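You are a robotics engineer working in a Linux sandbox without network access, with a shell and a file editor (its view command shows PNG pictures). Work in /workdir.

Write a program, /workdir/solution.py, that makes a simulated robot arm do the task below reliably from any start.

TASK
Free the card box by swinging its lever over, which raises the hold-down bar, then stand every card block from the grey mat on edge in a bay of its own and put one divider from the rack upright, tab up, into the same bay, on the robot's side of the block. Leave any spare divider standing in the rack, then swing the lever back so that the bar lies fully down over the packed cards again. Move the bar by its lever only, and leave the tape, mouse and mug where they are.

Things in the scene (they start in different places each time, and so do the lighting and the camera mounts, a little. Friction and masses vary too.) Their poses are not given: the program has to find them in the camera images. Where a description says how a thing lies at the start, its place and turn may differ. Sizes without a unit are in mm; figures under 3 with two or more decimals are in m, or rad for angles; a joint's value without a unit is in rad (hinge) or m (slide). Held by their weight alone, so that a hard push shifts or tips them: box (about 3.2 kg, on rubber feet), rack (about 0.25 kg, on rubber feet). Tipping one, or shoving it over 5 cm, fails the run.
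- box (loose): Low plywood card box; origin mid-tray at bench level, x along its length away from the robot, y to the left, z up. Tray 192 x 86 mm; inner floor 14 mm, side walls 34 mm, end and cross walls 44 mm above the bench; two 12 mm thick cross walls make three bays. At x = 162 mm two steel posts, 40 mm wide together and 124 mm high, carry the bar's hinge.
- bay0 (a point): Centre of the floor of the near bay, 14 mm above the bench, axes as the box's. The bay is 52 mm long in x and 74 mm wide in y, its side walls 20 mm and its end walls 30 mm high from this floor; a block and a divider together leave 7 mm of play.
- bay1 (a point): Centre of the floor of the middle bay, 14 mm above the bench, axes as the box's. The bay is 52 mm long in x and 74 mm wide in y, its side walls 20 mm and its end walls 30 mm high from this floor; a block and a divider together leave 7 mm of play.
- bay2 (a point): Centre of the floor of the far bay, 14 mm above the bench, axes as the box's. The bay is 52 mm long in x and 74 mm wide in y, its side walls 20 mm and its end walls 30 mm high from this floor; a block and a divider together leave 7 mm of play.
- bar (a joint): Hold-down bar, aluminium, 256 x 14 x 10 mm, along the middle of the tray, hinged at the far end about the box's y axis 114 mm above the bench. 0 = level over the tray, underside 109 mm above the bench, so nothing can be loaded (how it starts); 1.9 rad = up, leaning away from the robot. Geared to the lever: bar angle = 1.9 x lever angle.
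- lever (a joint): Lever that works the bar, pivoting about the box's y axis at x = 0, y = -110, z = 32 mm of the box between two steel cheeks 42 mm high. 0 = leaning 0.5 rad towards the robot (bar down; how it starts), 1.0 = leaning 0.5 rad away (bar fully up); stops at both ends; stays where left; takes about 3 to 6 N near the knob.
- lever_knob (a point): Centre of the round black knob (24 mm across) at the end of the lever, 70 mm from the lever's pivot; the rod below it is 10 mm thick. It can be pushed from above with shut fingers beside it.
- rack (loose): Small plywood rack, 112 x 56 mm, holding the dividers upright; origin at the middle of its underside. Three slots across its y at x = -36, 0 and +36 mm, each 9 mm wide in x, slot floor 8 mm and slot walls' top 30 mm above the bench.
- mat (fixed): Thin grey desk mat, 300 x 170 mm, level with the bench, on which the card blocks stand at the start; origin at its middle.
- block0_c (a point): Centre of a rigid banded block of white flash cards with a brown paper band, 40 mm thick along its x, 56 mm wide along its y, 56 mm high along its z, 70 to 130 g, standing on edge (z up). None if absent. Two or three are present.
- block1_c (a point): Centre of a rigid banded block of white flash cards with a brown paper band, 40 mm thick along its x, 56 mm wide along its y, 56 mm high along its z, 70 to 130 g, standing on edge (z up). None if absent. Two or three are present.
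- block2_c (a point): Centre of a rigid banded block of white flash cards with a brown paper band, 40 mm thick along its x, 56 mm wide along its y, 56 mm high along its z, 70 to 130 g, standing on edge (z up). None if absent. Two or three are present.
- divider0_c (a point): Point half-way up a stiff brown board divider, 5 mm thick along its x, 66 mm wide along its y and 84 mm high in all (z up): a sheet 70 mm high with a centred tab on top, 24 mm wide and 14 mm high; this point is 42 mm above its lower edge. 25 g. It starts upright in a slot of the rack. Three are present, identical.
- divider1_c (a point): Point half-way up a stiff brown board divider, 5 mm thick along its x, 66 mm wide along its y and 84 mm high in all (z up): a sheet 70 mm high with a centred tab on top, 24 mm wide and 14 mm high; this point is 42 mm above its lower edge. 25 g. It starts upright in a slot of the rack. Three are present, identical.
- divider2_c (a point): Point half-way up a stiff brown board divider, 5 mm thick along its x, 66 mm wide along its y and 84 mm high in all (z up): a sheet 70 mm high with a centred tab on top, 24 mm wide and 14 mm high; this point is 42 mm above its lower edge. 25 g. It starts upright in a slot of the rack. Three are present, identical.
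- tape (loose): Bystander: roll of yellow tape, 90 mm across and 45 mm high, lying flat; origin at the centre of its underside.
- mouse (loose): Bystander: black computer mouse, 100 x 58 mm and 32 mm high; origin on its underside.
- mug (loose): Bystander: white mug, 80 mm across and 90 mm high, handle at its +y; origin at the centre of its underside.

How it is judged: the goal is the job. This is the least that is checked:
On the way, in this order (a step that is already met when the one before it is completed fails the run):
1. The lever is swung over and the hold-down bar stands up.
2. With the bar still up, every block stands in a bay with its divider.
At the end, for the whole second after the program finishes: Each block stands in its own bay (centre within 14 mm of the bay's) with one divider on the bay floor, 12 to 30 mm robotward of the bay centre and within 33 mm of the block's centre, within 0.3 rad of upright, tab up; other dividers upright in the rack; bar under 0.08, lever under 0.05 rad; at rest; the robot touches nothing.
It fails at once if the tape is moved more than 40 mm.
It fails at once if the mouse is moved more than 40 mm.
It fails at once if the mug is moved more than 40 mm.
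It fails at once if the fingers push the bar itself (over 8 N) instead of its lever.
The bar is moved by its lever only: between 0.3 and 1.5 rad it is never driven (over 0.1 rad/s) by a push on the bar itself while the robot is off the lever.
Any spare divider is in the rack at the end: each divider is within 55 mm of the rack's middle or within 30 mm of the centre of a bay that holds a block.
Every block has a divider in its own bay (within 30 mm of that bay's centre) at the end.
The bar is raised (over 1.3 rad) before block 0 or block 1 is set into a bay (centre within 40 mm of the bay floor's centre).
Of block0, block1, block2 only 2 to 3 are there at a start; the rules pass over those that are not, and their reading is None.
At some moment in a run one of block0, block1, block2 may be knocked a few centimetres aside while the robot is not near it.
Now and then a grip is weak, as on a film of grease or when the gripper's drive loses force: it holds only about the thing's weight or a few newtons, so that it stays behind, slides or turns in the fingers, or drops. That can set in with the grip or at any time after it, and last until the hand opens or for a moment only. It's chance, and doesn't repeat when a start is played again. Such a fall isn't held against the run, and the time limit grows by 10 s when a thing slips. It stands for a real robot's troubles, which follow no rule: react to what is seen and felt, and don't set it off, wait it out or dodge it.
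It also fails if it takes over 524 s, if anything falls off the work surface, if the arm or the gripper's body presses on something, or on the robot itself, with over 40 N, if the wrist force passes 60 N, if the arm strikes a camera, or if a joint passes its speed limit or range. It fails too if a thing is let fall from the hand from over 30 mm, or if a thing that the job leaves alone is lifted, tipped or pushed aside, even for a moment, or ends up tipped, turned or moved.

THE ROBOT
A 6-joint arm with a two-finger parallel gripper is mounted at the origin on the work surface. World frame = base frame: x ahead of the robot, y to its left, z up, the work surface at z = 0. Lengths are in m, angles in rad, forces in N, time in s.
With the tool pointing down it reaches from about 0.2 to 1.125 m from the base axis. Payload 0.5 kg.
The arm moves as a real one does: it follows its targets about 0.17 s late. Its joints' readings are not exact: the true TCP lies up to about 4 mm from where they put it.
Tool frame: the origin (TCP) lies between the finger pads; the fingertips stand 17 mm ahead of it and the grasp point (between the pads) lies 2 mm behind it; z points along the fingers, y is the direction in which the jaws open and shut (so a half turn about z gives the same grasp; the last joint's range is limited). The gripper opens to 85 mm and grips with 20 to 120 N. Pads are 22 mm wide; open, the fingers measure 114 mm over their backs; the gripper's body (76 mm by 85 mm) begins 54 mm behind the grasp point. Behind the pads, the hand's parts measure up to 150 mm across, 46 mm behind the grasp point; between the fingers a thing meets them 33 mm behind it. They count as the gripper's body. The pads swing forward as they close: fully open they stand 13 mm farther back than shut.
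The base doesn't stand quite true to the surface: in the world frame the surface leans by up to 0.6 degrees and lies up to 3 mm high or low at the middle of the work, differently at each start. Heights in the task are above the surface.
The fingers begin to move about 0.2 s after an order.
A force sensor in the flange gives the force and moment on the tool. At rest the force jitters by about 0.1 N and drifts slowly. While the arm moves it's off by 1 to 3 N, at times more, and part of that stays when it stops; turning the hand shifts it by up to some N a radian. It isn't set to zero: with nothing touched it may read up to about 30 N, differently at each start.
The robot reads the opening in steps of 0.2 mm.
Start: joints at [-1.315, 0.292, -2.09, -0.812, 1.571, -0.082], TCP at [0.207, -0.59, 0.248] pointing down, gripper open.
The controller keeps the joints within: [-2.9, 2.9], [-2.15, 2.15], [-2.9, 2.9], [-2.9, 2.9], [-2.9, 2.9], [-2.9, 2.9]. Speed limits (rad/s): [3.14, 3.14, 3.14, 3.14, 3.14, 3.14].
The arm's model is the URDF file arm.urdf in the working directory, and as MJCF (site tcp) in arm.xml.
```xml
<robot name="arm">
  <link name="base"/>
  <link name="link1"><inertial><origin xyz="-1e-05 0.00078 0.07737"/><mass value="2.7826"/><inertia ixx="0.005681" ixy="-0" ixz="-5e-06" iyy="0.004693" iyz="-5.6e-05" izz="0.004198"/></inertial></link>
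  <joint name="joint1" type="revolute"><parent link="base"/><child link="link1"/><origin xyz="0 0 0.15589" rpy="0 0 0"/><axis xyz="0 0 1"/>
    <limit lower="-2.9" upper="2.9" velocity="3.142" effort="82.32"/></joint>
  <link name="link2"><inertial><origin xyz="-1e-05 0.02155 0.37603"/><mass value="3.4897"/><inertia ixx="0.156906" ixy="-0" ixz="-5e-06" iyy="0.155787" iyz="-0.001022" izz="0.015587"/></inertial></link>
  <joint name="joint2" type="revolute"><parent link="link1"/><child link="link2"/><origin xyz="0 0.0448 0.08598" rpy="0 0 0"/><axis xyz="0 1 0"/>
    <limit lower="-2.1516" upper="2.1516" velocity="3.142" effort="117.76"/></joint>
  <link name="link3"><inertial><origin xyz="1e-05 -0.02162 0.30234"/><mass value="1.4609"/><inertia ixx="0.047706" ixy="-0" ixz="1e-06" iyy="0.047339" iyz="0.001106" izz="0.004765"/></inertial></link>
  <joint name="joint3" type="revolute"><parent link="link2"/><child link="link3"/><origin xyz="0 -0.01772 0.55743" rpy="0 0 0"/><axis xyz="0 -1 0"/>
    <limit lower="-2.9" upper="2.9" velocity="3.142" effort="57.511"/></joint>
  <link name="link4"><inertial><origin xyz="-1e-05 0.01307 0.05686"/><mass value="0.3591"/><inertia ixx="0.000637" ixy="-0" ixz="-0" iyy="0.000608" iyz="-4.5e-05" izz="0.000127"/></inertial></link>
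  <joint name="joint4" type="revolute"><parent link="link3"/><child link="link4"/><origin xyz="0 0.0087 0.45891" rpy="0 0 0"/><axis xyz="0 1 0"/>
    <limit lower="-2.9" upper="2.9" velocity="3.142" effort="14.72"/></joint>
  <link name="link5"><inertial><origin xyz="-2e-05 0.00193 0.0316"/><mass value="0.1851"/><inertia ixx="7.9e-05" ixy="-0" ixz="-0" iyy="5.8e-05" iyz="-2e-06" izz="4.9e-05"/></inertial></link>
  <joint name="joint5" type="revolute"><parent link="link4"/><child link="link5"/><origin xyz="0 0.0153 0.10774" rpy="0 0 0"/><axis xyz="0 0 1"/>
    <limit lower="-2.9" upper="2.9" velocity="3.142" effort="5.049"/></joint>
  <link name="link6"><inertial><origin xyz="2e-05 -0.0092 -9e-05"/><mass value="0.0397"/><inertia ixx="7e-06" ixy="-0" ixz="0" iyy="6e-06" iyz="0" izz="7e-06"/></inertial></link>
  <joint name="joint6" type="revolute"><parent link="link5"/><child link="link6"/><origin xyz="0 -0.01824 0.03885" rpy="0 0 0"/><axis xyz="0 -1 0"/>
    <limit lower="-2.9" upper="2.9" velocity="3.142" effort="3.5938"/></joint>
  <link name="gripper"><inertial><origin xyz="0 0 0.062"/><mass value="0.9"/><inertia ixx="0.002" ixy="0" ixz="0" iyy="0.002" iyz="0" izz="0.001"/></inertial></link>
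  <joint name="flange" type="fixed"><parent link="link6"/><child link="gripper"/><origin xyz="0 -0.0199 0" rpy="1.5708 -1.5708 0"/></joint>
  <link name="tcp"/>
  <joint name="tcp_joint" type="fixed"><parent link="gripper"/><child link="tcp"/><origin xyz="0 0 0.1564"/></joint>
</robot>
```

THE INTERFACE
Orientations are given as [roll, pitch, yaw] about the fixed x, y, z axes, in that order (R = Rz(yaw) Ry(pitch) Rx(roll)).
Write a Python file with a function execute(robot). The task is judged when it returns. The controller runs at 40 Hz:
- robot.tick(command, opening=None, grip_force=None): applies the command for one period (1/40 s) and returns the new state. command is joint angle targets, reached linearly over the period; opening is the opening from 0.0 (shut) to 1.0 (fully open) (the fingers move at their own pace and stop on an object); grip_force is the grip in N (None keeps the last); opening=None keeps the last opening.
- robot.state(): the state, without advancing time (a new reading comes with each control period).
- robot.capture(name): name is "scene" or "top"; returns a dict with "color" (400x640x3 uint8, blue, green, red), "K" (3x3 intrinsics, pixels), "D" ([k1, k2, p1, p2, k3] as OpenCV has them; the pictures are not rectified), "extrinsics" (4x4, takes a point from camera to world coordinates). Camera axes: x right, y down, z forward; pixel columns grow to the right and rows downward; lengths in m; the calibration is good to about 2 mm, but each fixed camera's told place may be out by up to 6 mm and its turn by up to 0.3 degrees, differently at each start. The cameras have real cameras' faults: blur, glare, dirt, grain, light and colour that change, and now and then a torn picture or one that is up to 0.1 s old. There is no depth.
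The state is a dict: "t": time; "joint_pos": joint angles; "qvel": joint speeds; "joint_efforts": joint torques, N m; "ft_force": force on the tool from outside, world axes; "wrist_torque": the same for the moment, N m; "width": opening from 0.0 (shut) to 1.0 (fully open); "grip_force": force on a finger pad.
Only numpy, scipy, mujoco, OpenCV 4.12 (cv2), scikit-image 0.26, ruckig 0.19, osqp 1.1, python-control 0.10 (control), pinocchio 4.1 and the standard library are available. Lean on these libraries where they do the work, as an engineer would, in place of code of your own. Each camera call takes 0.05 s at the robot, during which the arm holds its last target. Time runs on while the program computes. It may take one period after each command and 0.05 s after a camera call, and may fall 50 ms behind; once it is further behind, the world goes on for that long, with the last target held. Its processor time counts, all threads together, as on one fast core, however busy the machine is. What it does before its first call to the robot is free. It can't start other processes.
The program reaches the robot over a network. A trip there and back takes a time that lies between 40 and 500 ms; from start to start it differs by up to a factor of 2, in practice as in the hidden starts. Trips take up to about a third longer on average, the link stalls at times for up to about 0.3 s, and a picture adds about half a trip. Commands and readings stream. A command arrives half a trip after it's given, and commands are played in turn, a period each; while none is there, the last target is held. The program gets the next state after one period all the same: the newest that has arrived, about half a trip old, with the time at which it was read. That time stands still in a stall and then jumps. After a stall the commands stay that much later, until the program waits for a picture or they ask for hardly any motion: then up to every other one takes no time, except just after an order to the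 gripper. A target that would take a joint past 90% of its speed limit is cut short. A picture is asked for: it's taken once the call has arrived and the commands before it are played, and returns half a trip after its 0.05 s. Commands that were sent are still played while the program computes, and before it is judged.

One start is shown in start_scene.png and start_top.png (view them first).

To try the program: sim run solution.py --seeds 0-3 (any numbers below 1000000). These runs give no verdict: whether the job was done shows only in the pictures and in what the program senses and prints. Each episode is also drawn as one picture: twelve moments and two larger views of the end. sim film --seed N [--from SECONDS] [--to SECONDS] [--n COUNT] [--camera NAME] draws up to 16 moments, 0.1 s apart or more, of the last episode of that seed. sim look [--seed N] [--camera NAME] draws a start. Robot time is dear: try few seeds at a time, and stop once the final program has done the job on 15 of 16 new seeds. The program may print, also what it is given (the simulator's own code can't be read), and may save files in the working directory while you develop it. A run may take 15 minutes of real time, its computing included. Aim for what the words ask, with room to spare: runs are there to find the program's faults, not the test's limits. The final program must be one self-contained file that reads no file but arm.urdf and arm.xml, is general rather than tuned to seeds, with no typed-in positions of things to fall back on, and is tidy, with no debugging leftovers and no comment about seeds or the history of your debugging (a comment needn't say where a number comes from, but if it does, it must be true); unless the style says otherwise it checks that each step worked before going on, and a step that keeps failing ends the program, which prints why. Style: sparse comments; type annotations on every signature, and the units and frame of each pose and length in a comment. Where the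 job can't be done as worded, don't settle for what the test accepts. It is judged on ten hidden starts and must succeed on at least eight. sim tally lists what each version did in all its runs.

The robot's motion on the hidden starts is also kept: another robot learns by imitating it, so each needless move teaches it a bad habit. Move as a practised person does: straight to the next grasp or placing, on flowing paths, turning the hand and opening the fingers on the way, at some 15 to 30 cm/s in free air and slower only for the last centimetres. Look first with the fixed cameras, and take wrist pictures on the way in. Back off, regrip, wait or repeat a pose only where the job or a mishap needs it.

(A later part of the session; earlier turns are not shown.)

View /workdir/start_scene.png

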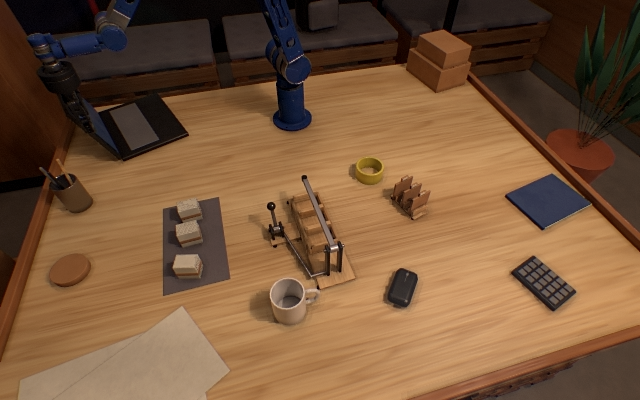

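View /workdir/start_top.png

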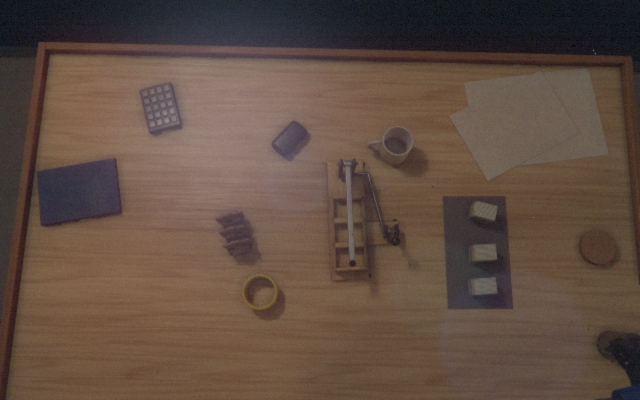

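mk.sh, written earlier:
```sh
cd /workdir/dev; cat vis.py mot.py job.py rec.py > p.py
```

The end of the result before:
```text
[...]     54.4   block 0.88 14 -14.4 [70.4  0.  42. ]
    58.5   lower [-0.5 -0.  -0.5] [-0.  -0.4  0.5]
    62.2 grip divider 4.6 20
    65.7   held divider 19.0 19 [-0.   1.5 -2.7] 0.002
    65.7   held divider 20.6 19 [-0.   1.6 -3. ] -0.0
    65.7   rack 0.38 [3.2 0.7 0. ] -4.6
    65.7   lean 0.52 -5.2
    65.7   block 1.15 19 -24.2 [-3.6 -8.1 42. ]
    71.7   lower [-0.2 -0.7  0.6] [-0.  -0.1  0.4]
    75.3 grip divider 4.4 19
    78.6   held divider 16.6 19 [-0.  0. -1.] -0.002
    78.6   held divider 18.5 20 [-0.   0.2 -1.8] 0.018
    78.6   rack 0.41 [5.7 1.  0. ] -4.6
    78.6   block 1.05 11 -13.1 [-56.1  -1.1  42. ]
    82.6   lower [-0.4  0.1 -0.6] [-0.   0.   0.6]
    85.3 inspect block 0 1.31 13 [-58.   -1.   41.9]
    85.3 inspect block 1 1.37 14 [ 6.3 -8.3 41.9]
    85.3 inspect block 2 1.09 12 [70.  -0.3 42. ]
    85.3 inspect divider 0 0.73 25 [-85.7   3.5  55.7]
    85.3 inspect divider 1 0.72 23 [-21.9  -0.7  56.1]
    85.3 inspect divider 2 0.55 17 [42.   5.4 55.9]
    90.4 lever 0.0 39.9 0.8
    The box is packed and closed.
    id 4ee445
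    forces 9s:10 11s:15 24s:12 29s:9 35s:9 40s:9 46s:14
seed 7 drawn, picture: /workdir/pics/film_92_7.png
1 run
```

```bash
cd /workdir/dev; cat > e.py <<'E'
from ed import F
j=F('job.py')
j.sub('''        x = BAY_X[bay] + BLOCK_AHEAD + (0.0 if thing.is_block else self.wall_offset - DIVIDER_BEHIND)
''','''        offset = 0.0 if thing.is_block else self.wall_offset
        x = BAY_X[bay] + BLOCK_AHEAD + offset - (0.0 if thing.is_block else DIVIDER_BEHIND)
''')
j.sub("            self.grip(thing, plan)\n","            plan.pick = pose(offset * self.box[:3, 0]) @ plan.pick\n            self.grip(thing, plan)\n")
j.sub("# m along the box, of the far walls as felt from where they are seen","# m along the box, from where its walls are seen to where the hand feels them")
j.save()
E
python e.py; sh mk.sh; python build.py; sed -n '790,$p' ../solution.py | sed -n 1,420p
```

```bash
cd /workdir; sed -n '1210,$p' solution.py
```

```text
unused execute
unused annotations
unused __call__
unused __post_init__
1613
                return True
        return False

    def arrived(self) -> bool:
        return distance(self.log[-1].hand, self.hand) < 0.5 * MM

    def feeler(self) -> Callable[[], Array]:
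        """A function that gives the change from now on of the force (N) and moment (N m) on the hand, world axes."""
        zero = np.mean([r.wrench for r in self.log[-4:]], 0)
        return lambda: np.mean([r.wrench for r in self.log[-2:]], 0) - zero

    def follow(self, hands: Sequence[Array]) -> Array | None:
        """Points (m) of the wrist's links along a straight path through the poses; None if it meets a joint's limit."""
        joints, wrist = self.joints, []
        for start, end in zip([self.hand, *hands], hands):
            step = np.r_[(end - start)[:3, 3], cv2.Rodrigues(end[:3, :3] @ start[:3, :3].T)[0].ravel()]
            for share in np.linspace(0.2, 1, 5):
                joints = self.inverse(nudged(start, share * step), joints)
                if joints is None or (abs(joints) > np.maximum(SAFE_RANGE, abs(self.joints))).any():
                    return None
                anchors, housing = self.data.xanchor, 50 * MM * self.data.xaxis[3]
                wrist.append([anchors[3] - housing, anchors[3] + housing, *anchors[3:].copy()])
        return local(self.bench, wrist)


# ---------------------------------------------------------------- the job
# Poses from here on are in m in the bench frame; the offsets given to `shifted` are in mm along a pose's own axes.

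FLOOR, SIDE_TOP, WALL_TOP = 14 * MM, 34 * MM, 44 * MM  # heights in the box above the bench
BLOCK_AHEAD = 6 * MM  # of the bay's centre, when a block stands against the far wall
DIVIDER_BEHIND = 25 * MM  # from its block's centre
CREEP = 0.008  # m/s where the way may be blocked: the arm goes on for about a second after a touch
LEVER_GAP = 60 * MM  # of the jaws around the knob
FLANGE = 156.4 * MM  # behind the TCP
MAX_TILT = 0.95  # rad, of the hand
WRIST_RADIUS = 42 * MM  # kept free around the wrist's joints
HALF_TURN = pose(yaw=np.pi)
CAMERAS = ("scene", "top")
TRIES = 8
LIKELY, UNLIKELY = 2.2, 0.5  # see Dropped

# Ways to grip, best first: the jaws' turn in the thing's frame, its width in m, places (y, z) and the jaws' play in mm.
BLOCK_SIDES = [(pose(), 40 * MM, [(0, 18), (0, 8), (0, 0)], (18, 10)),
               (pose(yaw=np.pi / 2), 56 * MM, [(0, 18), (0, 8), (0, 0)], (12, 7))]
DIVIDER_SIDES = [(pose(), 5 * MM, [(0, 32)], (20, 12)),
                 (pose(yaw=np.pi / 2), 66 * MM, [(0, 18), (0, 0), (0, -25)], (12, 7)),
                 (pose(pitch=np.pi / 2), 70 * MM, [(-27, -7), (27, -7)], (12, 8))]


class Dropped(Exception):
    """A thing has to be looked for: it was last at this pose and velocity (m/s).

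    `trust` weighs the chance that it is where it is taken to be.
    """

    def __init__(self, frame: Array, velocity: Sequence[float] = (0, 0, 0), trust: float = 1.0) -> None:
        self.frame, self.velocity, self.trust = frame, np.array(velocity, float), trust


@dataclass(eq=False)
class Thing:
    name: str  # "block" or "divider"
    frame: Array  # its pose as now known
    bay: int | None = None  # once it is stowed
    tries: int = 0
    lean: float = 0.0  # mm along its x by which a divider's tab leans out of its slot

    def __post_init__(self) -> None:
        self.home = self.frame  # its pose in the first pictures

    @property
    def is_block(self) -> bool:
        return self.name == "block"

    @property
    def solid(self) -> list[Part]:
        return BLOCK if self.is_block else DIVIDER

    @property
    def looks(self) -> list[Part]:
        return BLOCK + BAND if self.is_block else DIVIDER

    @property
    def half(self) -> Array:
        """Half sizes in m along its own axes."""
        return np.array([20, 28, 28] if self.is_block else [2.5, 33, 42]) * MM

    @property
    def on_bench(self) -> bool:
        level = levelled(self.frame, self.half)
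        return distance(level, self.frame) < MM and angle(level, self.frame) < 0.02


@dataclass(eq=False)
class Grasp:
    pick: Array  # hand pose
    standing: Array  # the thing's pose, turned so that z is the side that is to be up
    width: float  # m, of the thing between the pads
    gap: float  # m, on the way in
    across: bool  # gripped across its thickness, which centres it along the bays
    on_bench: bool  # the fingertips have to go down to the bench
    cost: float


@dataclass(eq=False)
class Plan(Grasp):
    held: Array  # the thing's pose in the hand frame
    rest: Array  # the thing's pose when put down

    @property
    def place(self) -> Array:
        """The hand's pose when the thing is put down."""
        return self.rest @ np.linalg.inv(self.held)


class Job:
    def __init__(self, robot: Any) -> None:
        self.robot = robot
        self.arm = Arm(robot)
        self.lever = 0.0  # rad
        self.exit: list[Way] = []  # the way out of where the hand last worked
        self.wall_offset = 0.0  # m along the box, from where its walls are seen to where the hand feels them
        if not any(self.survey() for _ in range(3)):
            raise Failure("the box, the mat, the rack and the blocks cannot all be made out")

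    # ---- looking

    def survey(self) -> bool:
        views = [View(self.robot.capture(name)) for name in CAMERAS]
        yaws = np.arange(-0.8, 0.81, 0.035)
        box = locate(views, box_parts(0), search(views, BOX_LINES, yaws, 3))
        mat = locate(views, MAT, search(views, MAT_LINES, yaws, 2))
        self.arm.bench, (self.box, mat_frame) = align(
            views, [(box_parts(0), [f.frame for f in box]), (MAT, [f.frame for f in mat])])
        self.first = dict(zip(CAMERAS, views))
        self.before = views[0]  # the last scene view in which the hand held nothing
        fixtures = placed(box_parts(0), self.box)
        beside_box = ~(area(self.box, (-135, 215), (-60, 60)) | area(self.box, (-50, 50), (-150, 0)))
        rack = find_rack(views, beside_box & ~area(mat_frame, (-165, 165), (-100, 100)), fixtures)
        self.rack_bias = rack_bias(views[1], rack.frame)  # mm
        self.rack = shifted(rack.frame, -self.rack_bias)
        self.bystanders = find_bystanders(
            views, beside_box & ~(area(self.rack, (-80, 80), (-60, 60)) | area(mat_frame, (-150, 150), (-85, 85))))
        blocks = find_blocks(views, area(mat_frame, (-150, 150), (-70, 70)), fixtures, 4)
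        self.blocks = [Thing("block", f.frame) for f in blocks[:3] if f.score > 0.54 * blocks[0].score]
        self.dividers = [Thing("divider", self.rack @ slot_pose(slot)) for slot in range(3)]
        self.card_grey = [np.median(greyness(view, surface(view, BLOCK, blocks[0].frame, ()))) for view in views]
        return min(f.quality for f in box + mat) > 0.22 and rack.quality > 0.17 and len(self.blocks) >= 2

    def look(self, name: str = "scene") -> View:
        view = View(self.robot.capture(name), self.first[name].frame)
        self.arm.tick()
        return view

    def surroundings(self, without: Thing | None = None, gantry: bool = True) -> list[Part]:
        parts = placed(box_parts(self.lever) if gantry else TRAY + lever_parts(self.lever), self.box)
        for thing in self.blocks + self.dividers:
            if thing is not without:
                parts += placed(thing.solid, thing.frame)
        return parts + placed(RACK, self.rack) + self.bystanders

    def hand_in_view(self) -> list[Part]:
        return placed(hand_parts(self.arm.log[-1].gap), self.arm.hand)

    def blockers(self, without: Thing | None = None) -> list[Part]:
        return self.surroundings(without) + self.hand_in_view()

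    def calibrate_hand(self) -> None:
        """Find the hand in both cameras and take out the offset between them and the joints' readings."""
        self.arm.hold(0.55)
        for _ in range(3):
            views = [self.look(name).since(self.first[name]) for name in CAMERAS[::-1]]
            hand = self.arm.hand
            seen = fit(views, hand_parts(self.arm.gap), hand, (4 * MM, 4 * MM, 3 * MM, 0, 0, 0), draws=3000)
            if seen.quality > 0.35:
                self.arm.bench = self.arm.bench @ pose((hand - seen.frame)[:3, 3] * [1, 1, 0.7])
                return
        raise Failure("the hand cannot be made out")

    def read_lever(self, view: View, before: View, was: float) -> None:
        """Read the lever's angle off the bar, which stood at lever angle `was` in the view `before`."""
        view, hand = view.since(before), self.hand_in_view()
        spread, best, most = (MM / 2, MM / 2, MM / 2, 0.004, 0.08, 0.004), was, 3.0
        for lever in np.linspace(self.lever, was, 11):
            seen = fit([view], BAR, self.box @ bar_pose(lever), spread, hand, axes=self.box[:3, :3])
            if seen.score > most:
                along = self.box[:3, :3].T @ seen.frame[:3, 0]
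                best, most = float(np.clip(np.arctan2(-along[2], along[0]) / 1.9, 0, 1)), 1.5 * seen.score
            if lever == self.lever and seen.quality > 0.3:
                break
        self.lever = best

    def track_blocks(self, view: View) -> Thing | None:
        """Follow blocks that were knocked aside; returns one that cannot be found in this view, if any."""
        for block in self.blocks:
            if block.bay is not None or not block.on_bench:
                continue
            blockers = self.blockers(block)
            seen = fit([view], BLOCK, block.frame, flat(2 * MM, 0.04), blockers)
            if seen.seen < (8 if block is self.next_block() else 16):
                continue
            if seen.quality < 0.42 or distance(seen.frame, block.frame) > 3 * MM:
                allowed = area(pose(block.frame[:3, 3]), (-120, 120), (-120, 120))
                found = find_blocks([view], allowed, blockers, 5, tipped=True)
                seen = max([seen, *(f for f in found if self.fits_in(block, f.frame))], key=lambda f: f.score)
                if distance(seen.frame, block.frame) < 3 * MM and seen.quality > 0.28:
                    continue
                if seen.quality < 0.48 or seen.seen < 14:
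                    return block
                print(f"A block has moved by {distance(seen.frame, block.frame) / MM:.0f} mm.")
                block.frame = seen.frame
        return None

    def fits_in(self, thing: Thing, frame: Array, slack: float = 5 * MM) -> bool:
        """Whether the thing could be at this pose without sinking over `slack` m into the bench or another thing."""
        twins = self.blocks if thing.is_block else self.dividers
        apart = 34 * MM if thing.is_block else 18 * MM
        if any(twin is not thing and distance(twin.frame, frame) < apart for twin in twins):
            return False
        points = apply(frame, skin(thing.solid))
        others = self.surroundings(thing)[:-len(self.bystanders)]
        return min(points[:, 2].min(), clearance(points, others)) > -slack

    def find(self, thing: Thing, mishap: Dropped) -> None:
        """Draw the arm back and look for a thing in both cameras."""
        print(f"Looking for a {thing.name}.")
        arm = self.arm
        azimuth = np.clip(np.arctan2(arm.hand[1, 3], arm.hand[0, 3]), -0.6, 0.6)
        self.exit = self.exit or [Way(shifted(arm.hand, z=25), 0.1)]
        arm.move(self.route(self.nearest(pose((0.26 * np.cos(azimuth), 0.26 * np.sin(azimuth), 0.24), azimuth))))
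        views = [self.look(name) for name in CAMERAS]
        thing.frame = self.relocate(thing, mishap, views)
        thing.bay, thing.lean = self.stowed_in(thing), 0.0
        self.before = views[0]

    def likeness(self, thing: Thing, views: Sequence[View], seen: Fit, blockers: Sequence[Part]) -> float:
        """The evidence of a fit's edges, scaled down by the share of its faces that do not look the part."""
        right, label = [], []
        tab = apply(seen.frame, [[0, y * MM, 35 * MM] for y in (-4, 0, 4)])
        for view, card in zip(views, self.card_grey):
            pixels = surface(view, thing.solid, seen.frame, blockers)
            right.append((greyness(view, pixels) > 0.35 * card) == thing.is_block)
            if view.change is not None and len(pixels):
                right[-1] &= np.linalg.norm(view.sample(pixels, view.change), axis=1) > 0.1
            if not thing.is_block and abs(seen.frame[2, 0]) > 0.7:  # a divider's white label shows where its tab is
                label += list(greyness(view, view.project(tab[~hidden(tab, view.eye, blockers)])) > 0.3 * card)
        share = np.concatenate(right).sum() / max(10, sum(map(len, right)))
        evidence = max(seen.score, 0.0) * math.sqrt(max(seen.quality, 0.0))
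        return evidence * share ** 2 * (0.5 + np.mean(label or 0.5)) * self.fits_in(thing, seen.frame)

    def relocate(self, thing: Thing, mishap: Dropped, views: Sequence[View]) -> Array:
        """The thing's pose: lying somewhere near, caught on what it fell onto, or where it has been before."""
        new = [view.since(self.first[name]) for name, view in zip(CAMERAS, views)]
        blockers = self.blockers(thing)
        near = area(pose(mishap.frame[:3, 3]), (-300, 300), (-300, 300)) & ~area(self.box, (-125, 205), (-53, 53))
        if thing.is_block:
            shapes = [({56: rectangle(20, 28)}, [pose((0, 0, 28 * MM))], np.pi),
                      ({40: rectangle(28, 28)}, [pose((0, 0, 20 * MM), pitch=np.pi / 2)], np.pi / 2)]
        else:
            lying = pose((7 * MM, 0, 2.5 * MM), pitch=np.pi / 2)
            shapes = [({4: rectangle(34, 34)}, [pose(yaw=k * np.pi / 2) @ lying for k in range(4)], np.pi / 2),
                      ({70: [(0, -33, 0, 33)], 0: [(0, -33, 0, 33)]}, [pose((0, 0, 42 * MM))], np.pi)]
        guesses = [place @ way for lines, ways, turn in shapes
                   for place in search(new, lines, np.arange(0, turn, 0.1), 14, near) for way in ways]
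        others = self.surroundings(thing)

        def refined(frame: Array, draws: int) -> Fit:
            """Only a thing that touches another can be anything but flat on the bench."""
            level = levelled(frame, thing.half)
            if (clearance(apply(frame, skin(thing.solid)), others) > 5 * MM
                    or (distance(level, frame) < 4 * MM and angle(level, frame) < 0.15)):
                return fit(new, thing.solid, level, flat(4 * MM, 0.08), blockers, draws)
            return fit(new, thing.solid, frame, (3 * MM,) * 3 + (0.08,) * 3, blockers, draws)

        guesses = [guess for guess in guesses if self.fits_in(thing, guess, 12 * MM)]
        guesses += falls(thing.solid, mishap.frame, mishap.velocity, others, 90)
        fits = [refined(guess, 400) for guess in guesses]
        fits = sorted(fits, key=lambda f: -self.likeness(thing, new, f, blockers))[:5]
        sheet = pose((0, 0, -7 * MM))
        turns = [sheet @ pose(roll=k * np.pi / 2) @ np.linalg.inv(sheet) for k in range(1 if thing.is_block else 4)]
        fits = [refined(f.frame @ turn, 2500) for f in fits for turn in turns]
        ranked = [(self.likeness(thing, new, f, blockers), f) for f in fits]
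        for frame, trust in [(thing.frame, mishap.trust)] + [(thing.home, 1.0)] * thing.is_block:
            pictures = views if distance(frame, thing.home) < 15 * MM else new
            spread = flat(2 * MM, 0.04) if replace(thing, frame=frame).on_bench else (2 * MM,) * 3 + (0.04,) * 3
            stayed = fit(pictures, thing.solid, frame, spread, blockers)
            ranked.append((trust * self.likeness(thing, pictures, stayed, blockers), stayed))
        value, best = max(ranked, key=lambda entry: entry[0])
        if value < 1.0:
            raise Failure(f"the {thing.name} cannot be found again")
        return self.band_level(best.frame, views[0], blockers) if thing.is_block else best.frame

    @staticmethod
    def band_level(block: Array, view: View, blockers: Sequence[Part]) -> Array:
        """Of the four poses of a block that have the same shape, the one that puts its band where brown is seen."""
        def band_grey(frame: Array) -> float:
            points = apply(frame, np.array([[x, y, -5.5] for x in (-20, 20) for y in range(-24, 25, 6)]) * MM)
            points = points[~hidden(points, view.eye, [*blockers, *placed(BLOCK, frame)])]
            return float(greyness(view, view.project(points)).mean()) if len(points) else np.inf

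        upright_first = sorted((block @ pose(roll=k * np.pi / 2) for k in range(4)), key=tilt)
        return min(upright_first, key=band_grey)

    def stowed_in(self, thing: Thing) -> int | None:
        """The bay, if the thing stands in one as the job asks."""
        frame = np.linalg.solve(self.box, thing.frame)
        x, y, z = frame[:3, 3]
        bay = int(np.abs(np.array(BAY_X) - x).argmin())
        x -= BAY_X[bay]
        if abs(frame[0, 0]) < 0.96 or abs(y) > 14 * MM or abs(z - FLOOR - thing.half[2]) > 5 * MM:
            return None
        if thing.is_block:
            return bay if abs(x) < 11 * MM else None
        has_block = any(block.bay == bay for block in self.blocks)
        return bay if has_block and tilt(frame) < 0.28 and -28 * MM < x < -12 * MM else None

    # ---- moving

    def nearest(self, hand: Array) -> Array:
        """The pose or its half turn, whichever the wrist gets to with the lesser turn."""
        for option in sorted((hand, hand @ HALF_TURN), key=lambda h: angle(h, self.arm.hand)):
            if self.arm.follow([option]) is not None:
                return option.copy()
        raise Failure(f"{np.round(hand[:3, 3], 3)} m is out of reach")

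    def route(self, goal: Array, gap: float | None = None, load: Thing | None = None,
              hang: float = 20 * MM) -> list[Way]:
        """Out of the last place and over all that stands between to `goal`, with `hang` m below the TCP."""
        ways, self.exit = self.exit, []
        start = ways[-1].hand if ways else self.arm.hand
        stops = [start, goal]
        a, b = local(self.box, start[:3, 3]), local(self.box, goal[:3, 3])
        across = np.linspace(a, b, 40)
        if ((across[:, 0] > 90 * MM) & (abs(across[:, 1]) < 70 * MM))[4:-4].any() and max(a[0], b[0]) > 110 * MM:
            stops[1:1] = [pose(self.box[:3, 0] * min(0.0, 40 * MM - p[0])) @ hand
                          for p, hand in ((a, start), (b, goal))]  # round the posts and the bar
        line = np.vstack([np.linspace(p[:2, 3], q[:2, 3], 40) for p, q in zip(stops, stops[1:])])
        level = 56 * MM
        for part in self.surroundings(load, gantry=False):
            low, high = corners([part]).min(0), corners([part]).max(0)
            if np.linalg.norm(line - np.clip(line, low[:2], high[:2]), axis=1).min() < 48 * MM:
                level = max(level, high[2])
        level += hang + 18 * MM
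        over = [raised(hand, max(0.0, level - hand[2, 3])) for hand in stops
                if level > hand[2, 3] + 2 * MM or not (hand is start or hand is goal)]
        return ways + [Way(hand, gap=gap) for hand in (*over, goal)]

    def above_knob(self) -> Array:
        return self.nearest(self.box @ pose(knob_point(self.lever) * [1, 1, 0] + [0, 0, 165 * MM]))

    def swing(self, target: float) -> None:
        """From above the knob, push it over with the inside of one finger."""
        arm, sign = self.arm, np.sign(target - 0.5)
        facing = np.eye(4) if angle(self.box, arm.hand) < np.pi / 2 else HALF_TURN

        def pushing(lever: float, ahead: float = 0.0, up: float = 0.0) -> Array:
            """The hand at the knob, with offsets in mm. It leans at first: pushed level, the rubber pad would jam."""
            done = 0.5 + sign * (lever - 0.5)
            lean = pose(knob_point(lever), pitch=-sign * 0.4 * max(0.0, 1 - done / 0.7))
            return shifted(self.box @ lean, sign * (LEVER_GAP / MM / 2 - 12 + ahead), 0, 5 * done - 5 + up) @ facing

        arc = np.linspace(self.lever, target, 9)
        felt = arm.feeler()
        ways = [Way(pushing(arc[0], -7, 35), 0.2), Way(pushing(arc[0], -7, -1), 0.1, 4 * MM),
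                Way(pushing(arc[0]), 0.04), *(Way(pushing(lever), 0.07) for lever in arc[1:-1]),
                Way(pushing(target, -2), 0.05), Way(pushing(target, 1 if sign > 0 else 4), 0.015)]
        arm.move(ways, lambda: np.linalg.norm(felt()[:3]) > 25)
        arm.hold(0.3)
        self.lever = target
        back = pose(-sign * 9 * MM * self.box[:3, 0]) @ arm.hand
        self.exit = [Way(raised(back, 3 * MM), 0.06, 4 * MM), Way(raised(back, 35 * MM), 0.15)]

    # ---- choosing a grasp

    def grasps(self, thing: Thing) -> Iterator[Grasp]:
        hand, level = self.arm.hand, thing.on_bench
        sides = enumerate(BLOCK_SIDES if thing.is_block else DIVIDER_SIDES)
        for (side, (jaws, width, spots, plays)), lean, roll in itertools.product(
                sides, range(-8, 8), range(4 if thing.is_block else 1)):
            standing = thing.frame @ pose(roll=roll * np.pi / 2)
            turn = jaws @ pose(roll=lean * np.pi / 8)
            if tilt(standing @ turn) > MAX_TILT:
                continue
            fingers = corners(hand_parts(width)[4:])
            for (rank, spot), swap in itertools.product(enumerate(spots), (np.eye(4), HALF_TURN)):
                pick = shifted(shifted(standing, 0, *spot) @ turn @ swap, z=8 - pad_setback(width) / MM)
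                tips = apply(pick, fingers)[:, 2].min()
                on_bench = tips < 4 * MM
                if on_bench and (thing.is_block or not level):
                    continue
                pick = raised(pick, 0.7 * MM - tips if on_bench else 0.0)
                cost = tilt(pick) + 0.4 * side + 2.0 * (roll > 0) + 0.2 * rank + 0.1 * angle(hand, pick)
                for narrow, play in enumerate(plays):
                    yield Grasp(pick, standing, width, width + play * MM, side == 0, on_bench, cost + 0.3 * narrow)

    def plan(self, thing: Thing, targets: Sequence[Array], to_bay: bool) -> Plan | None:
        """The least tilted grasp that is free both where the thing is and at one of the target poses."""
        others, known = self.surroundings(thing), thing.is_block or thing.on_bench

        @functools.cache
        def free(grasp: Grasp) -> bool:
            points = skin(hand_parts(grasp.gap))
            return all(clearance(apply(shifted(grasp.pick, z=back), points), others) > 2 * MM for back in (0, 15, 30))

        options = []
        for grasp, target, flip in itertools.product(self.grasps(thing), targets, (np.eye(4), HALF_TURN)):
            motion = target @ flip @ np.linalg.inv(grasp.standing)
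            place = motion @ grasp.pick
            # Held by its edges, a divider is only known well enough to be stood up if it was lying flat.
            vague = tilt(target) < 0.1 and not (grasp.across or known)
            towards_bar = to_bay and place[:3, 2] @ self.box[:3, 0] > 0.45
            if tilt(place) < MAX_TILT and not (vague or towards_bar):
                options.append((grasp.cost + tilt(place) + 0.3 * angle(grasp.pick, place), grasp, motion))
        for _, grasp, motion in sorted(options, key=lambda option: option[0]):
            if not free(grasp):
                continue
            plan = Plan(**vars(grasp), held=np.linalg.solve(grasp.pick, thing.frame), rest=motion @ thing.frame)
            points = skin(hand_parts(plan.width + 10 * MM))
            lift = max(0.0, 3 * MM - apply(plan.place, points)[:, 2].min())
            plan.rest = raised(plan.rest, lift)
```

```text
            if (lift < 20 * MM and clearance(apply(plan.place, points), others) > 1.5 * MM
                    and self.wrist_passes(plan.pick, plan.place, others)):
                return plan
        return None

    @staticmethod
    def entrance(pick: Array) -> list[Array]:
        """Hand poses that lead to a grasp; the hand leans only once it is over the thing."""
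        near = shifted(pick, z=55)
        return [pose(raised(near, 50 * MM)[:3, 3], heading(pick)), near] if tilt(pick) > 0.2 else [near]

    def wrist_passes(self, pick: Array, place: Array, others: Sequence[Part]) -> bool:
        """Whether the wrist, which hangs low or far out when the hand leans, stays clear between two hand poses."""
        wrist = self.arm.follow([*self.entrance(pick), pick, raised(pick, 0.12), raised(place, 0.1), place])
        if wrist is None:
            return False
        points = wrist[4:].reshape(-1, 3)
        return min(points[:, 2].min(), clearance(points, others)) > WRIST_RADIUS

    def free_spots(self, thing: Thing) -> list[Array]:
        """Poses of a few roomy patches of the bench, the near and roomiest first."""
        others, rated, found = self.surroundings(thing), [], []
        for x, y in itertools.product(np.arange(0.4, 0.71, 0.04), np.arange(-0.44, 0.45, 0.04)):
            spot, room = pose((x, y, 0)), clearance(np.array([[x, y, 0.01], [x, y, 0.12]]), others)
            if room > 85 * MM:
                rated.append((distance(spot, thing.frame) - 3 * min(room, 130 * MM), spot))
        for _, spot in sorted(rated, key=lambda entry: entry[0]):
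            if all(distance(spot, other) > 90 * MM for other in found):
                found.append(spot)
        return found[:4]

    def choose(self, thing: Thing, target: Array) -> tuple[Plan | None, bool]:
        """A plan, and whether it takes the thing to its bay rather than out into the open first."""
        plan = self.plan(thing, [target], True)
        to_bay = plan is not None
        if not to_bay:
            standing = [pose((0, 0, thing.half[2]), yaw) for yaw in (-0.8, 0.0, 0.8)]
            lying = [pose((0, 0, thing.half[0]), yaw, np.pi / 2) for yaw in (-0.8, 0.0, 0.8)]
            spots = self.free_spots(thing)
            choices = [(spot, standing) for spot in spots]
            choices += [(spot, lying) for spot in spots if distance(spot, thing.frame) > 60 * MM]
            plans = (self.plan(thing, [spot @ way for way in ways], False) for spot, ways in choices)
            plan = next(filter(None, plans), None)
        return plan, to_bay

    # ---- picking and placing

    def touch_down(self, ways: Sequence[Way], hand: Array) -> Array:
        """Feel for the surface that the fingertips should meet at this hand pose; returns the pose in which they do."""
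        arm = self.arm
        arm.move([*ways, Way(raised(hand, 3 * MM), 0.05)])
        arm.hold(1.0, arm.arrived)
        felt = arm.feeler()
        arm.move([Way(raised(hand, -11 * MM), 0.003)], lambda: felt()[2] > 2.5)
        touching = raised(hand, (arm.log[-1].hand - hand)[2, 3])
        arm.move([Way(raised(touching, 14 * MM), 0.05)])  # the servos go on pressing until the hand is lifted clear
        arm.hold(0.5)
        return touching

    def drag(self, thing: Thing) -> Dropped:
        """With shut fingers, slide a divider that lies flat out into the open."""
        arm, others, options = self.arm, self.surroundings(thing), []
        sheet, fingers = apply(thing.frame, skin(thing.solid)), skin(hand_parts(0.0))
        middle = shifted(thing.frame, z=-7)[:3, 3] * [1, 1, 0] + [0, 0, 21 * MM]
        for yaw, way in itertools.product(np.arange(-1.2, 1.6, 0.8), np.arange(0, 2 * np.pi, np.pi / 8)):
            hand, steps = pose(middle, yaw), np.linspace(0, 70 * MM, 5)[:, None] * pose(yaw=way)[:3, 0]
            room = [clearance(sheet + step, others) for step in steps[1:]]
            if min(room) > 0 and all(clearance(apply(hand, fingers) + step, others) > 3 * MM for step in steps):
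                outwards = steps[-1] @ middle / np.linalg.norm(middle)  # that way the fingertips dig in
                options.append((room[-1] - 0.5 * max(outwards, 0.0), hand, pose(steps[-1])))
        if thing.is_block or not thing.on_bench or tilt(thing.frame) < 1 or not options:
            raise Failure(f"the fingers have no room to take the {thing.name} where it lies")
        _, hand, shift = max(options, key=lambda option: option[0])
        hand = self.nearest(hand)
        pressing = raised(self.touch_down(self.route(raised(hand, 55 * MM), 0.0), hand), -0.3 * MM)
        felt = arm.feeler()
        arm.move([Way(pressing, 0.015, 0.0), Way(shift @ pressing, 0.015)], lambda: np.linalg.norm(felt()[:3]) > 22)
        return Dropped(shift @ thing.frame)

    def grip(self, thing: Thing, plan: Plan) -> None:
        arm = self.arm
        inside = self.in_rack()
        lean = np.mean([d.lean for d in inside if distance(d.frame, thing.frame) < 45 * MM]) if thing in inside else 0.0
        entry = pose(lean * MM * thing.frame[:3, 0]) @ plan.pick  # between its tab and the next
        before = shifted(entry, z=32)
        if distance(arm.hand, plan.pick) < 3 * MM:
            ways, self.exit = [], []
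        elif not self.exit and np.linalg.norm(local(plan.pick, arm.hand[:3, 3])[:2]) < 10 * MM:
            ways = [Way(before, 0.2, 10 * MM, plan.gap)]
        else:
            first, *rest = self.entrance(entry)
            ways = [*self.route(first, plan.gap), *map(Way, rest), Way(before, 0.2, 10 * MM)]
        if plan.on_bench:
            swing = (pad_setback(plan.gap) - pad_setback(plan.width)) * plan.pick[2, 2]
            arm.move([Way(raised(self.touch_down(ways, plan.pick), swing + 1.0 * MM), 0.02)])
            arm.hold(1.0, arm.arrived)
        else:
            descent = [Way(shifted(entry, z=5), 0.06, 4 * MM)] if ways else []
            arm.move([*ways, *descent, Way(plan.pick, 0.06)])
            arm.hold(0.1)
        if arm.log[-1].gap < plan.width + 3 * MM:
            arm.hold(1.2, lambda: arm.log[-1].gap > plan.width + 3 * MM)
        arm.gap = 0.0
        arm.hold(1.6, lambda: arm.log[-1].gap < plan.width + 1.5 * MM and arm.log[-1].grip > GRIP / 2)
        if abs(arm.log[-1].gap - plan.width) > 3.5 * MM:
            self.release(arm.hand, plan.gap)
            raise Dropped(thing.frame, trust=UNLIKELY)
        self.exit = [Way(raised(arm.hand, 6 * MM), 0.025, 2 * MM), Way(raised(arm.hand, 26 * MM), 0.1, 10 * MM)]

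    def release(self, hand: Array, gap: float) -> None:
        self.arm.move([Way(hand, 0.03)])
        self.arm.gap = gap
        self.arm.hold(0.3)
        self.exit = [Way(shifted(hand, z=5), 0.03, 2 * MM), Way(shifted(hand, z=26), 0.12, 10 * MM)]

    def empty(self, plan: Plan) -> bool:
        return self.arm.log[-1].gap < plan.width - 3.5 * MM

    def loss(self, plan: Plan) -> Dropped:
        """Where the thing left the fingers, from the last readings that still had it."""
        readings = self.arm.log
        last = max(i for i, r in enumerate(readings) if r.gap > plan.width - 2 * MM)
        a, b = readings[last - 3], readings[last]
        print("The hand has lost what it held.")
        return Dropped(shifted(b.hand, z=-12) @ plan.held, (b.hand - a.hand)[:3, 3] / (b.time - a.time), UNLIKELY)

    def carry(self, thing: Thing, plan: Plan, lowest: float) -> bool:
        """Bring the thing over its place, its lower edge at least `lowest` m up; False if it is still where it was."""
        arm, eye, start = self.arm, self.before.eye, self.arm.hand
        under = plan.rest[2, 3] - corners(placed(thing.solid, plan.rest))[:, 2].min()
        above = raised(plan.rest, lowest + under - plan.rest[2, 3])
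        bar = placed(BAR, self.box @ bar_pose(self.lever))
        while above[2, 3] - under < 0.135 and hidden(apply(above, skin(thing.solid)), eye, bar).mean() > 0.03:
            above = raised(above, 10 * MM)
        goal = above @ np.linalg.inv(plan.held)
        body = apply(plan.held, corners(thing.solid))
        hang = np.linalg.norm(body, axis=1).max() if tilt(start) + tilt(goal) > 0.3 else -body[:, 2].min()
        ways = [*self.route(raised(goal, 10 * MM), None, thing, hang), Way(goal, 0.05)]

        def weak() -> bool:
            return distance(arm.hand, start) < 12 * MM and arm.log[-1].grip < 0.4 * GRIP

        if not arm.move(ways, lambda: weak() or self.empty(plan)):
            return True
        if not self.empty(plan):
            print(f"The grip on a {thing.name} is weak; gripping again.")
            self.release(start, plan.gap)
            return False
        mishap = self.loss(plan)
        if distance(mishap.frame, thing.frame) > 25 * MM or tilt(plan.pick) > 0.1:
            raise mishap
        self.exit = [Way(arm.hand, gap=plan.gap)]
        return False

    def check_held(self, thing: Thing, plan: Plan) -> View:
        """Look at the thing in the hand, where it may have slid or turned between the pads."""
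        self.arm.hold(0.4)
        seen = self.look()
        if self.empty(plan):
            raise self.loss(plan)
        view, hand, blockers = seen.since(self.before), self.arm.log[-1].hand, self.blockers(thing)
        pivot = pose((0, 0, -8 * MM))
        parts = placed(thing.looks, np.linalg.solve(pivot, plan.held))
        firm = fit([view], parts, hand @ pivot, (0, 1.5 * MM, 1.5 * MM, 0.01, 0, 0), blockers, axes=hand[:3, :3])
        slid = max((fit([view], parts, hand @ shifted(pivot, z=down) @ pose(roll=roll), (0, 3 * MM, 4 * MM, 0.1, 0, 0),
                        blockers, axes=hand[:3, :3]) for down in (-2, -10) for roll in (-0.5, -0.25, 0, 0.25, 0.5)),
                   key=lambda f: f.score)
        has_slid = slid.seen > 8 and slid.score > 1.3 * firm.score + 1.5
        if has_slid or plan.across:
            change = np.linalg.solve(hand @ pivot, (slid if has_slid else firm).frame)
            change[2, 3] = min(change[2, 3], 0.0)
            plan.held = pivot @ change @ np.linalg.solve(pivot, plan.held)
        thing.frame = hand @ plan.held
        return seen

    def in_rack(self) -> list[Thing]:
        """The dividers that stand in their slots, the farthest from the robot first."""
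        middle = raised(self.rack, 50 * MM)
        inside = [d for d in self.dividers if distance(d.frame, middle) < 48 * MM and tilt(d.frame) < 0.3]
        return sorted(inside, key=lambda d: -d.frame[0, 3])

    def track_rack(self, view: View) -> None:
        """Drawing out a divider can shift the rack a little and make the others lean."""
        inside, blockers = self.in_rack(), self.hand_in_view() + placed(gantry_parts(self.lever), self.box)
        parts = RACK + [part for d in inside for part in placed(DIVIDER, np.linalg.solve(self.rack, d.frame))]
        seen = fit([view], parts, shifted(self.rack, self.rack_bias), flat(2 * MM, 0.02), blockers)
        if seen.quality > 0.3:
            rack = shifted(seen.frame, -self.rack_bias)
            for divider in inside:
                divider.frame = rack @ np.linalg.solve(self.rack, divider.frame)
            self.rack = rack
        blockers += placed(RACK, shifted(self.rack, self.rack_bias))
        sheet = placed(DIVIDER, pose((0, 0, 31 * MM)))
        for divider in inside:
            foot = shifted(divider.frame, self.rack_bias, 0, -31)
            seen = max((fit([view], sheet, foot @ pose(pitch=pitch), (0, 1.5 * MM, 0, 0, 0.05, 0), blockers, 300,
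                            foot[:3, :3]) for pitch in (-0.14, 0, 0.14)), key=lambda f: f.score)
            if seen.quality > 0.18:
                divider.lean = float(np.clip(68 * seen.frame[:3, 2] @ foot[:3, 0], -13, 13))
            blockers += placed(sheet, seen.frame)

    def block_setback(self, view: View, bay: int) -> float:
        """By how many mm a knock has left the bay's block short of the far wall; all of its play if it is not seen."""
        block = next(b for b in self.blocks if b.bay == bay)
        blockers = self.blockers(block)
        guesses = [self.box @ pose((BAY_X[bay] + x * MM, 0, FLOOR + 28 * MM)) for x in (-4, 5)]
        seen = max((fit([view], BLOCK, g, flat(4 * MM, 0.08), blockers) for g in guesses), key=lambda f: f.score)
        face = local(self.box, corners(placed(BLOCK, seen.frame)))[:, 0].min() - BAY_X[bay]
        return float(np.clip((BLOCK_AHEAD - 20 * MM - face) / MM, 0, 12)) if seen.quality > 0.3 else 12.0

    def way_in(self, thing: Thing, plan: Plan, view: View, bay: int) -> list[tuple[float, float, float]]:
        """Steps into the bay: mm along the box and up from the thing's place, and speed in m/s."""
        if thing.is_block:
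            proven = plan.across and tilt(plan.held) < 0.05 and any(block.bay is not None for block in self.blocks)
            return [(-6, 45, 0.2), (-6, 33, 0.06), (-6, 25, 0.04 if proven else 0.005),
                    (-1, 7, 0.04), (2, 4, 0.015), (2, 2, 0.01)]
        down = [(0, 32, 0.03), (0, 23, 0.025 if plan.across else CREEP), (0, 12, CREEP), (0, 3, 0.025), (0, 0, 0.01)]
        setback = self.block_setback(view, bay)
        if setback < 2.5 and plan.across:
            return [(-4, 68, 0.2), (-4, 52, 0.05), (0, 40, 0.04), *down]
        # The divider goes down behind the block and pushes it home.
        entry = -min(setback + 4, 13)
        return [(entry, 60, 0.06), (entry, 50, CREEP), (entry, 37, 0.04), (1, 37, 0.015), (0, 34, 0.015), *down]

    def lower(self, plan: Plan, steps: Sequence[tuple[float, float, float]]) -> None:
        """Take the held thing through steps like those of `way_in`, unless it meets something."""
        arm, felt, first = self.arm, self.arm.feeler(), len(self.arm.log)
        ways = [Way(raised(pose(x * MM * self.box[:3, 0]) @ plan.place, z * MM), speed, 3 * MM)
                for x, z, speed in steps]

        def stopped() -> bool:
            return felt()[2] > 6 or self.empty(plan)

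        def has_slid() -> bool:
            return arm.log[-1].grip > 0.7 * GRIP and any(r.grip < 0.4 * GRIP for r in arm.log[first:])

        if arm.move(ways, lambda: stopped() or has_slid()) and not stopped():
            print("The grip gave for a moment; going on slowly.")
            arm.move([replace(w, speed=0.004) for w in ways if w.hand[2, 3] < arm.hand[2, 3]] or ways[-1:], stopped)
        arm.hold(1.0, lambda: stopped() or abs((arm.log[-1].hand - arm.hand)[2, 3]) < 0.6 * MM)
        if self.empty(plan):
            raise self.loss(plan)

    def sidestep(self, thing: Thing, readings: Sequence[Reading], height: float) -> Array:
        """The shift in m that gets the thing off what it met with its lower edge `height` m above the bench."""
        hardest = max(readings, key=lambda r: r.wrench[2])
        wrench = hardest.wrench - readings[0].wrench
        force, moment = wrench[:3] @ self.box[:3, :3], wrench[3:] @ self.box[:3, :3]
        flange = local(self.box, apply(hardest.hand, [0, 0, FLANGE]))
        centre = local(self.box, thing.frame[:3, 3])
        lever_arm = ((height - flange[2]) * force[:2] + [-moment[1], moment[0]]) / max(force[2], 1.0)
        touch = flange[:2] + lever_arm - centre[:2]  # m from the thing's centre, box axes
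        if height < (SIDE_TOP + WALL_TOP) / 2:
            return -np.sign(touch[1]) * 3 * MM * self.box[:3, 1]
        if thing.is_block:
            return -np.sign(touch[0]) * 4 * MM * self.box[:3, 0]
        return (2 if height < WALL_TOP + 12 * MM else -2) * MM * self.box[:3, 0]

    def insert(self, thing: Thing, plan: Plan, bay: int) -> None:
        """From over the bay, set the thing into it."""
        arm, aim, over = self.arm, plan.rest, self.arm.hand
        for _ in range(4):
            view = self.check_held(thing, plan)
            if not thing.is_block:
                self.track_rack(view)
            first = len(arm.log)
            self.lower(plan, self.way_in(thing, plan, view, bay))
            hand = arm.log[-1].hand
            thing.frame = hand @ plan.held
            early = thing.frame[2, 3] - plan.rest[2, 3]
            if early < 15 * MM:
                break
            arm.move([Way(raised(hand, 8 * MM), 0.04, 4 * MM), Way(over, 0.12)])
            plan.rest = pose(self.sidestep(thing, arm.log[first:], FLOOR + early)) @ plan.rest
            print(f"A {thing.name} met something {early / MM:.0f} mm above the bay's floor; stepping aside.")
        else:
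            raise Failure(f"the {thing.name} does not go into its bay")
        if thing.is_block and plan.across and early < 5 * MM:
            self.wall_offset = float((thing.frame - aim)[:3, 3] @ self.box[:3, 0])
        self.release(hand, plan.width + 14 * MM)
        thing.frame, thing.bay = aim, bay
        if early > 6 * MM or not (plan.across or thing.is_block):
            raise Dropped(aim, trust=LIKELY)

    def stow(self, thing: Thing, bay: int) -> None:
        """One go at standing a thing in a bay."""
        thing.tries += 1
        if thing.tries > TRIES:
            raise Failure(f"a {thing.name} is still not in its bay after {TRIES} tries")
        offset = 0.0 if thing.is_block else self.wall_offset
        x = BAY_X[bay] + BLOCK_AHEAD + offset - (0.0 if thing.is_block else DIVIDER_BEHIND)
        try:
            plan, to_bay = self.choose(thing, self.box @ pose((x, 0, FLOOR + thing.half[2])))
            if plan is None:
                raise self.drag(thing)
            plan.pick = pose(offset * self.box[:3, 0]) @ plan.pick
            self.grip(thing, plan)
            if not self.carry(thing, plan, 85 * MM if to_bay else 25 * MM):
                return
            if to_bay:
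                self.insert(thing, plan, bay)
            else:
                self.lower(plan, [(0, 9, 0.06), (0, -3, 0.005)])
                self.release(self.arm.log[-1].hand, plan.gap)
                thing.frame = levelled(plan.rest, thing.half)
                raise Dropped(thing.frame, trust=LIKELY)
        except Dropped as mishap:
            self.find(thing, mishap)

    # ---- the steps of the job

    def view_from(self, thing: Thing) -> View:
        """Go over a thing, ready to take it from above, and look at the bench from there."""
        facing = thing.frame if abs(thing.frame[2, 0]) < 0.5 else self.box
        hand = self.nearest(pose(raised(thing.frame, thing.half[2] + 70 * MM)[:3, 3], heading(facing)))
        self.arm.move(self.route(hand, 2 * thing.half[0] + 20 * MM))
        self.before = self.look()
        return self.before

    def next_block(self) -> Thing:
        """The one nearest the robot, so that the hand hides none of the others from the scene camera."""
        waiting = [block for block in self.blocks if block.bay is None]
        return min(waiting, key=lambda b: (-b.tries, b.frame[0, 3]))

    def open_box(self) -> View:
        """Raise the bar; returns the view from over the first block that confirms it."""
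        for attempt in range(3):
            before, was = self.before, self.lever
            self.arm.move(self.route(self.above_knob(), LEVER_GAP))
            if attempt == 0:
                self.calibrate_hand()
            self.swing(1.0)
            view = self.view_from(self.next_block())
            self.read_lever(view, before, was)
            if self.lever > 0.9:
                return view
        raise Failure("the bar does not come up")

    def pack_blocks(self, view: View | None) -> None:
        """Fill the bays from the far end, which leaves the fingers room."""
        while any(block.bay is None for block in self.blocks):
            block = self.next_block()
            stayed_behind = self.exit and distance(self.arm.hand, block.frame) > 40 * MM
            if view is None and (block.tries == 0 or stayed_behind):
                view = self.view_from(block)
            missing, view = view and self.track_blocks(view), None
            if missing:
                missing.tries += 1
                self.find(missing, Dropped(missing.frame))
                continue
            taken = [other.bay for other in self.blocks]
            self.stow(block, max(bay for bay in range(len(self.blocks)) if bay not in taken))

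    def pack_dividers(self) -> None:
        while waiting := [b for b in self.blocks if b.bay not in [d.bay for d in self.dividers]]:
            block = max(waiting, key=lambda b: b.bay)
            divider = max((d for d in self.dividers if d.bay is None), key=lambda d: (d.tries, d.frame[0, 3]))
            if not any(d.tries for d in self.dividers):
                self.view_from(divider)
            self.stow(divider, block.bay)

    def out_of_place(self, view: View, sure: Sequence[Thing]) -> Thing | None:
        for thing in self.blocks + self.dividers:
            seen = fit([view], thing.solid, thing.frame, (3 * MM, 4 * MM, MM, 0.01, 0.04, 0.04), self.blockers(thing))
            if thing not in sure and seen.seen > 4 and seen.quality < 0.12:
                return thing
        return None

    def close_box(self, before: View) -> None:
        for _ in range(3):
            was = self.lever
            self.swing(0.0)
            self.arm.move(self.route(self.above_knob()))
            view = self.look()
            self.read_lever(view, before, was)
            if self.lever < 0.03:
                return
            before = view
        raise Failure("the bar does not come fully down")

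    def run(self) -> None:
        self.pack_blocks(self.open_box())
        sure: list[Thing] = []
        while True:
            self.pack_dividers()
            self.arm.move(self.route(self.above_knob(), LEVER_GAP))
            view = self.look()
            thing = self.out_of_place(view, sure)
            if thing is None:
                break
            sure.append(thing)
            self.find(thing, Dropped(thing.frame, trust=LIKELY))
            self.pack_blocks(None)
        self.close_box(view)
        if any(d.bay is None and d not in self.in_rack() for d in self.dividers):
            raise Failure("a spare divider no longer stands in the rack")


def execute(robot: Any) -> None:
    try:
        Job(robot).run()
        print("The box is packed and closed.")
    except Failure as failure:
        print(f"Stopped: {failure}")
```

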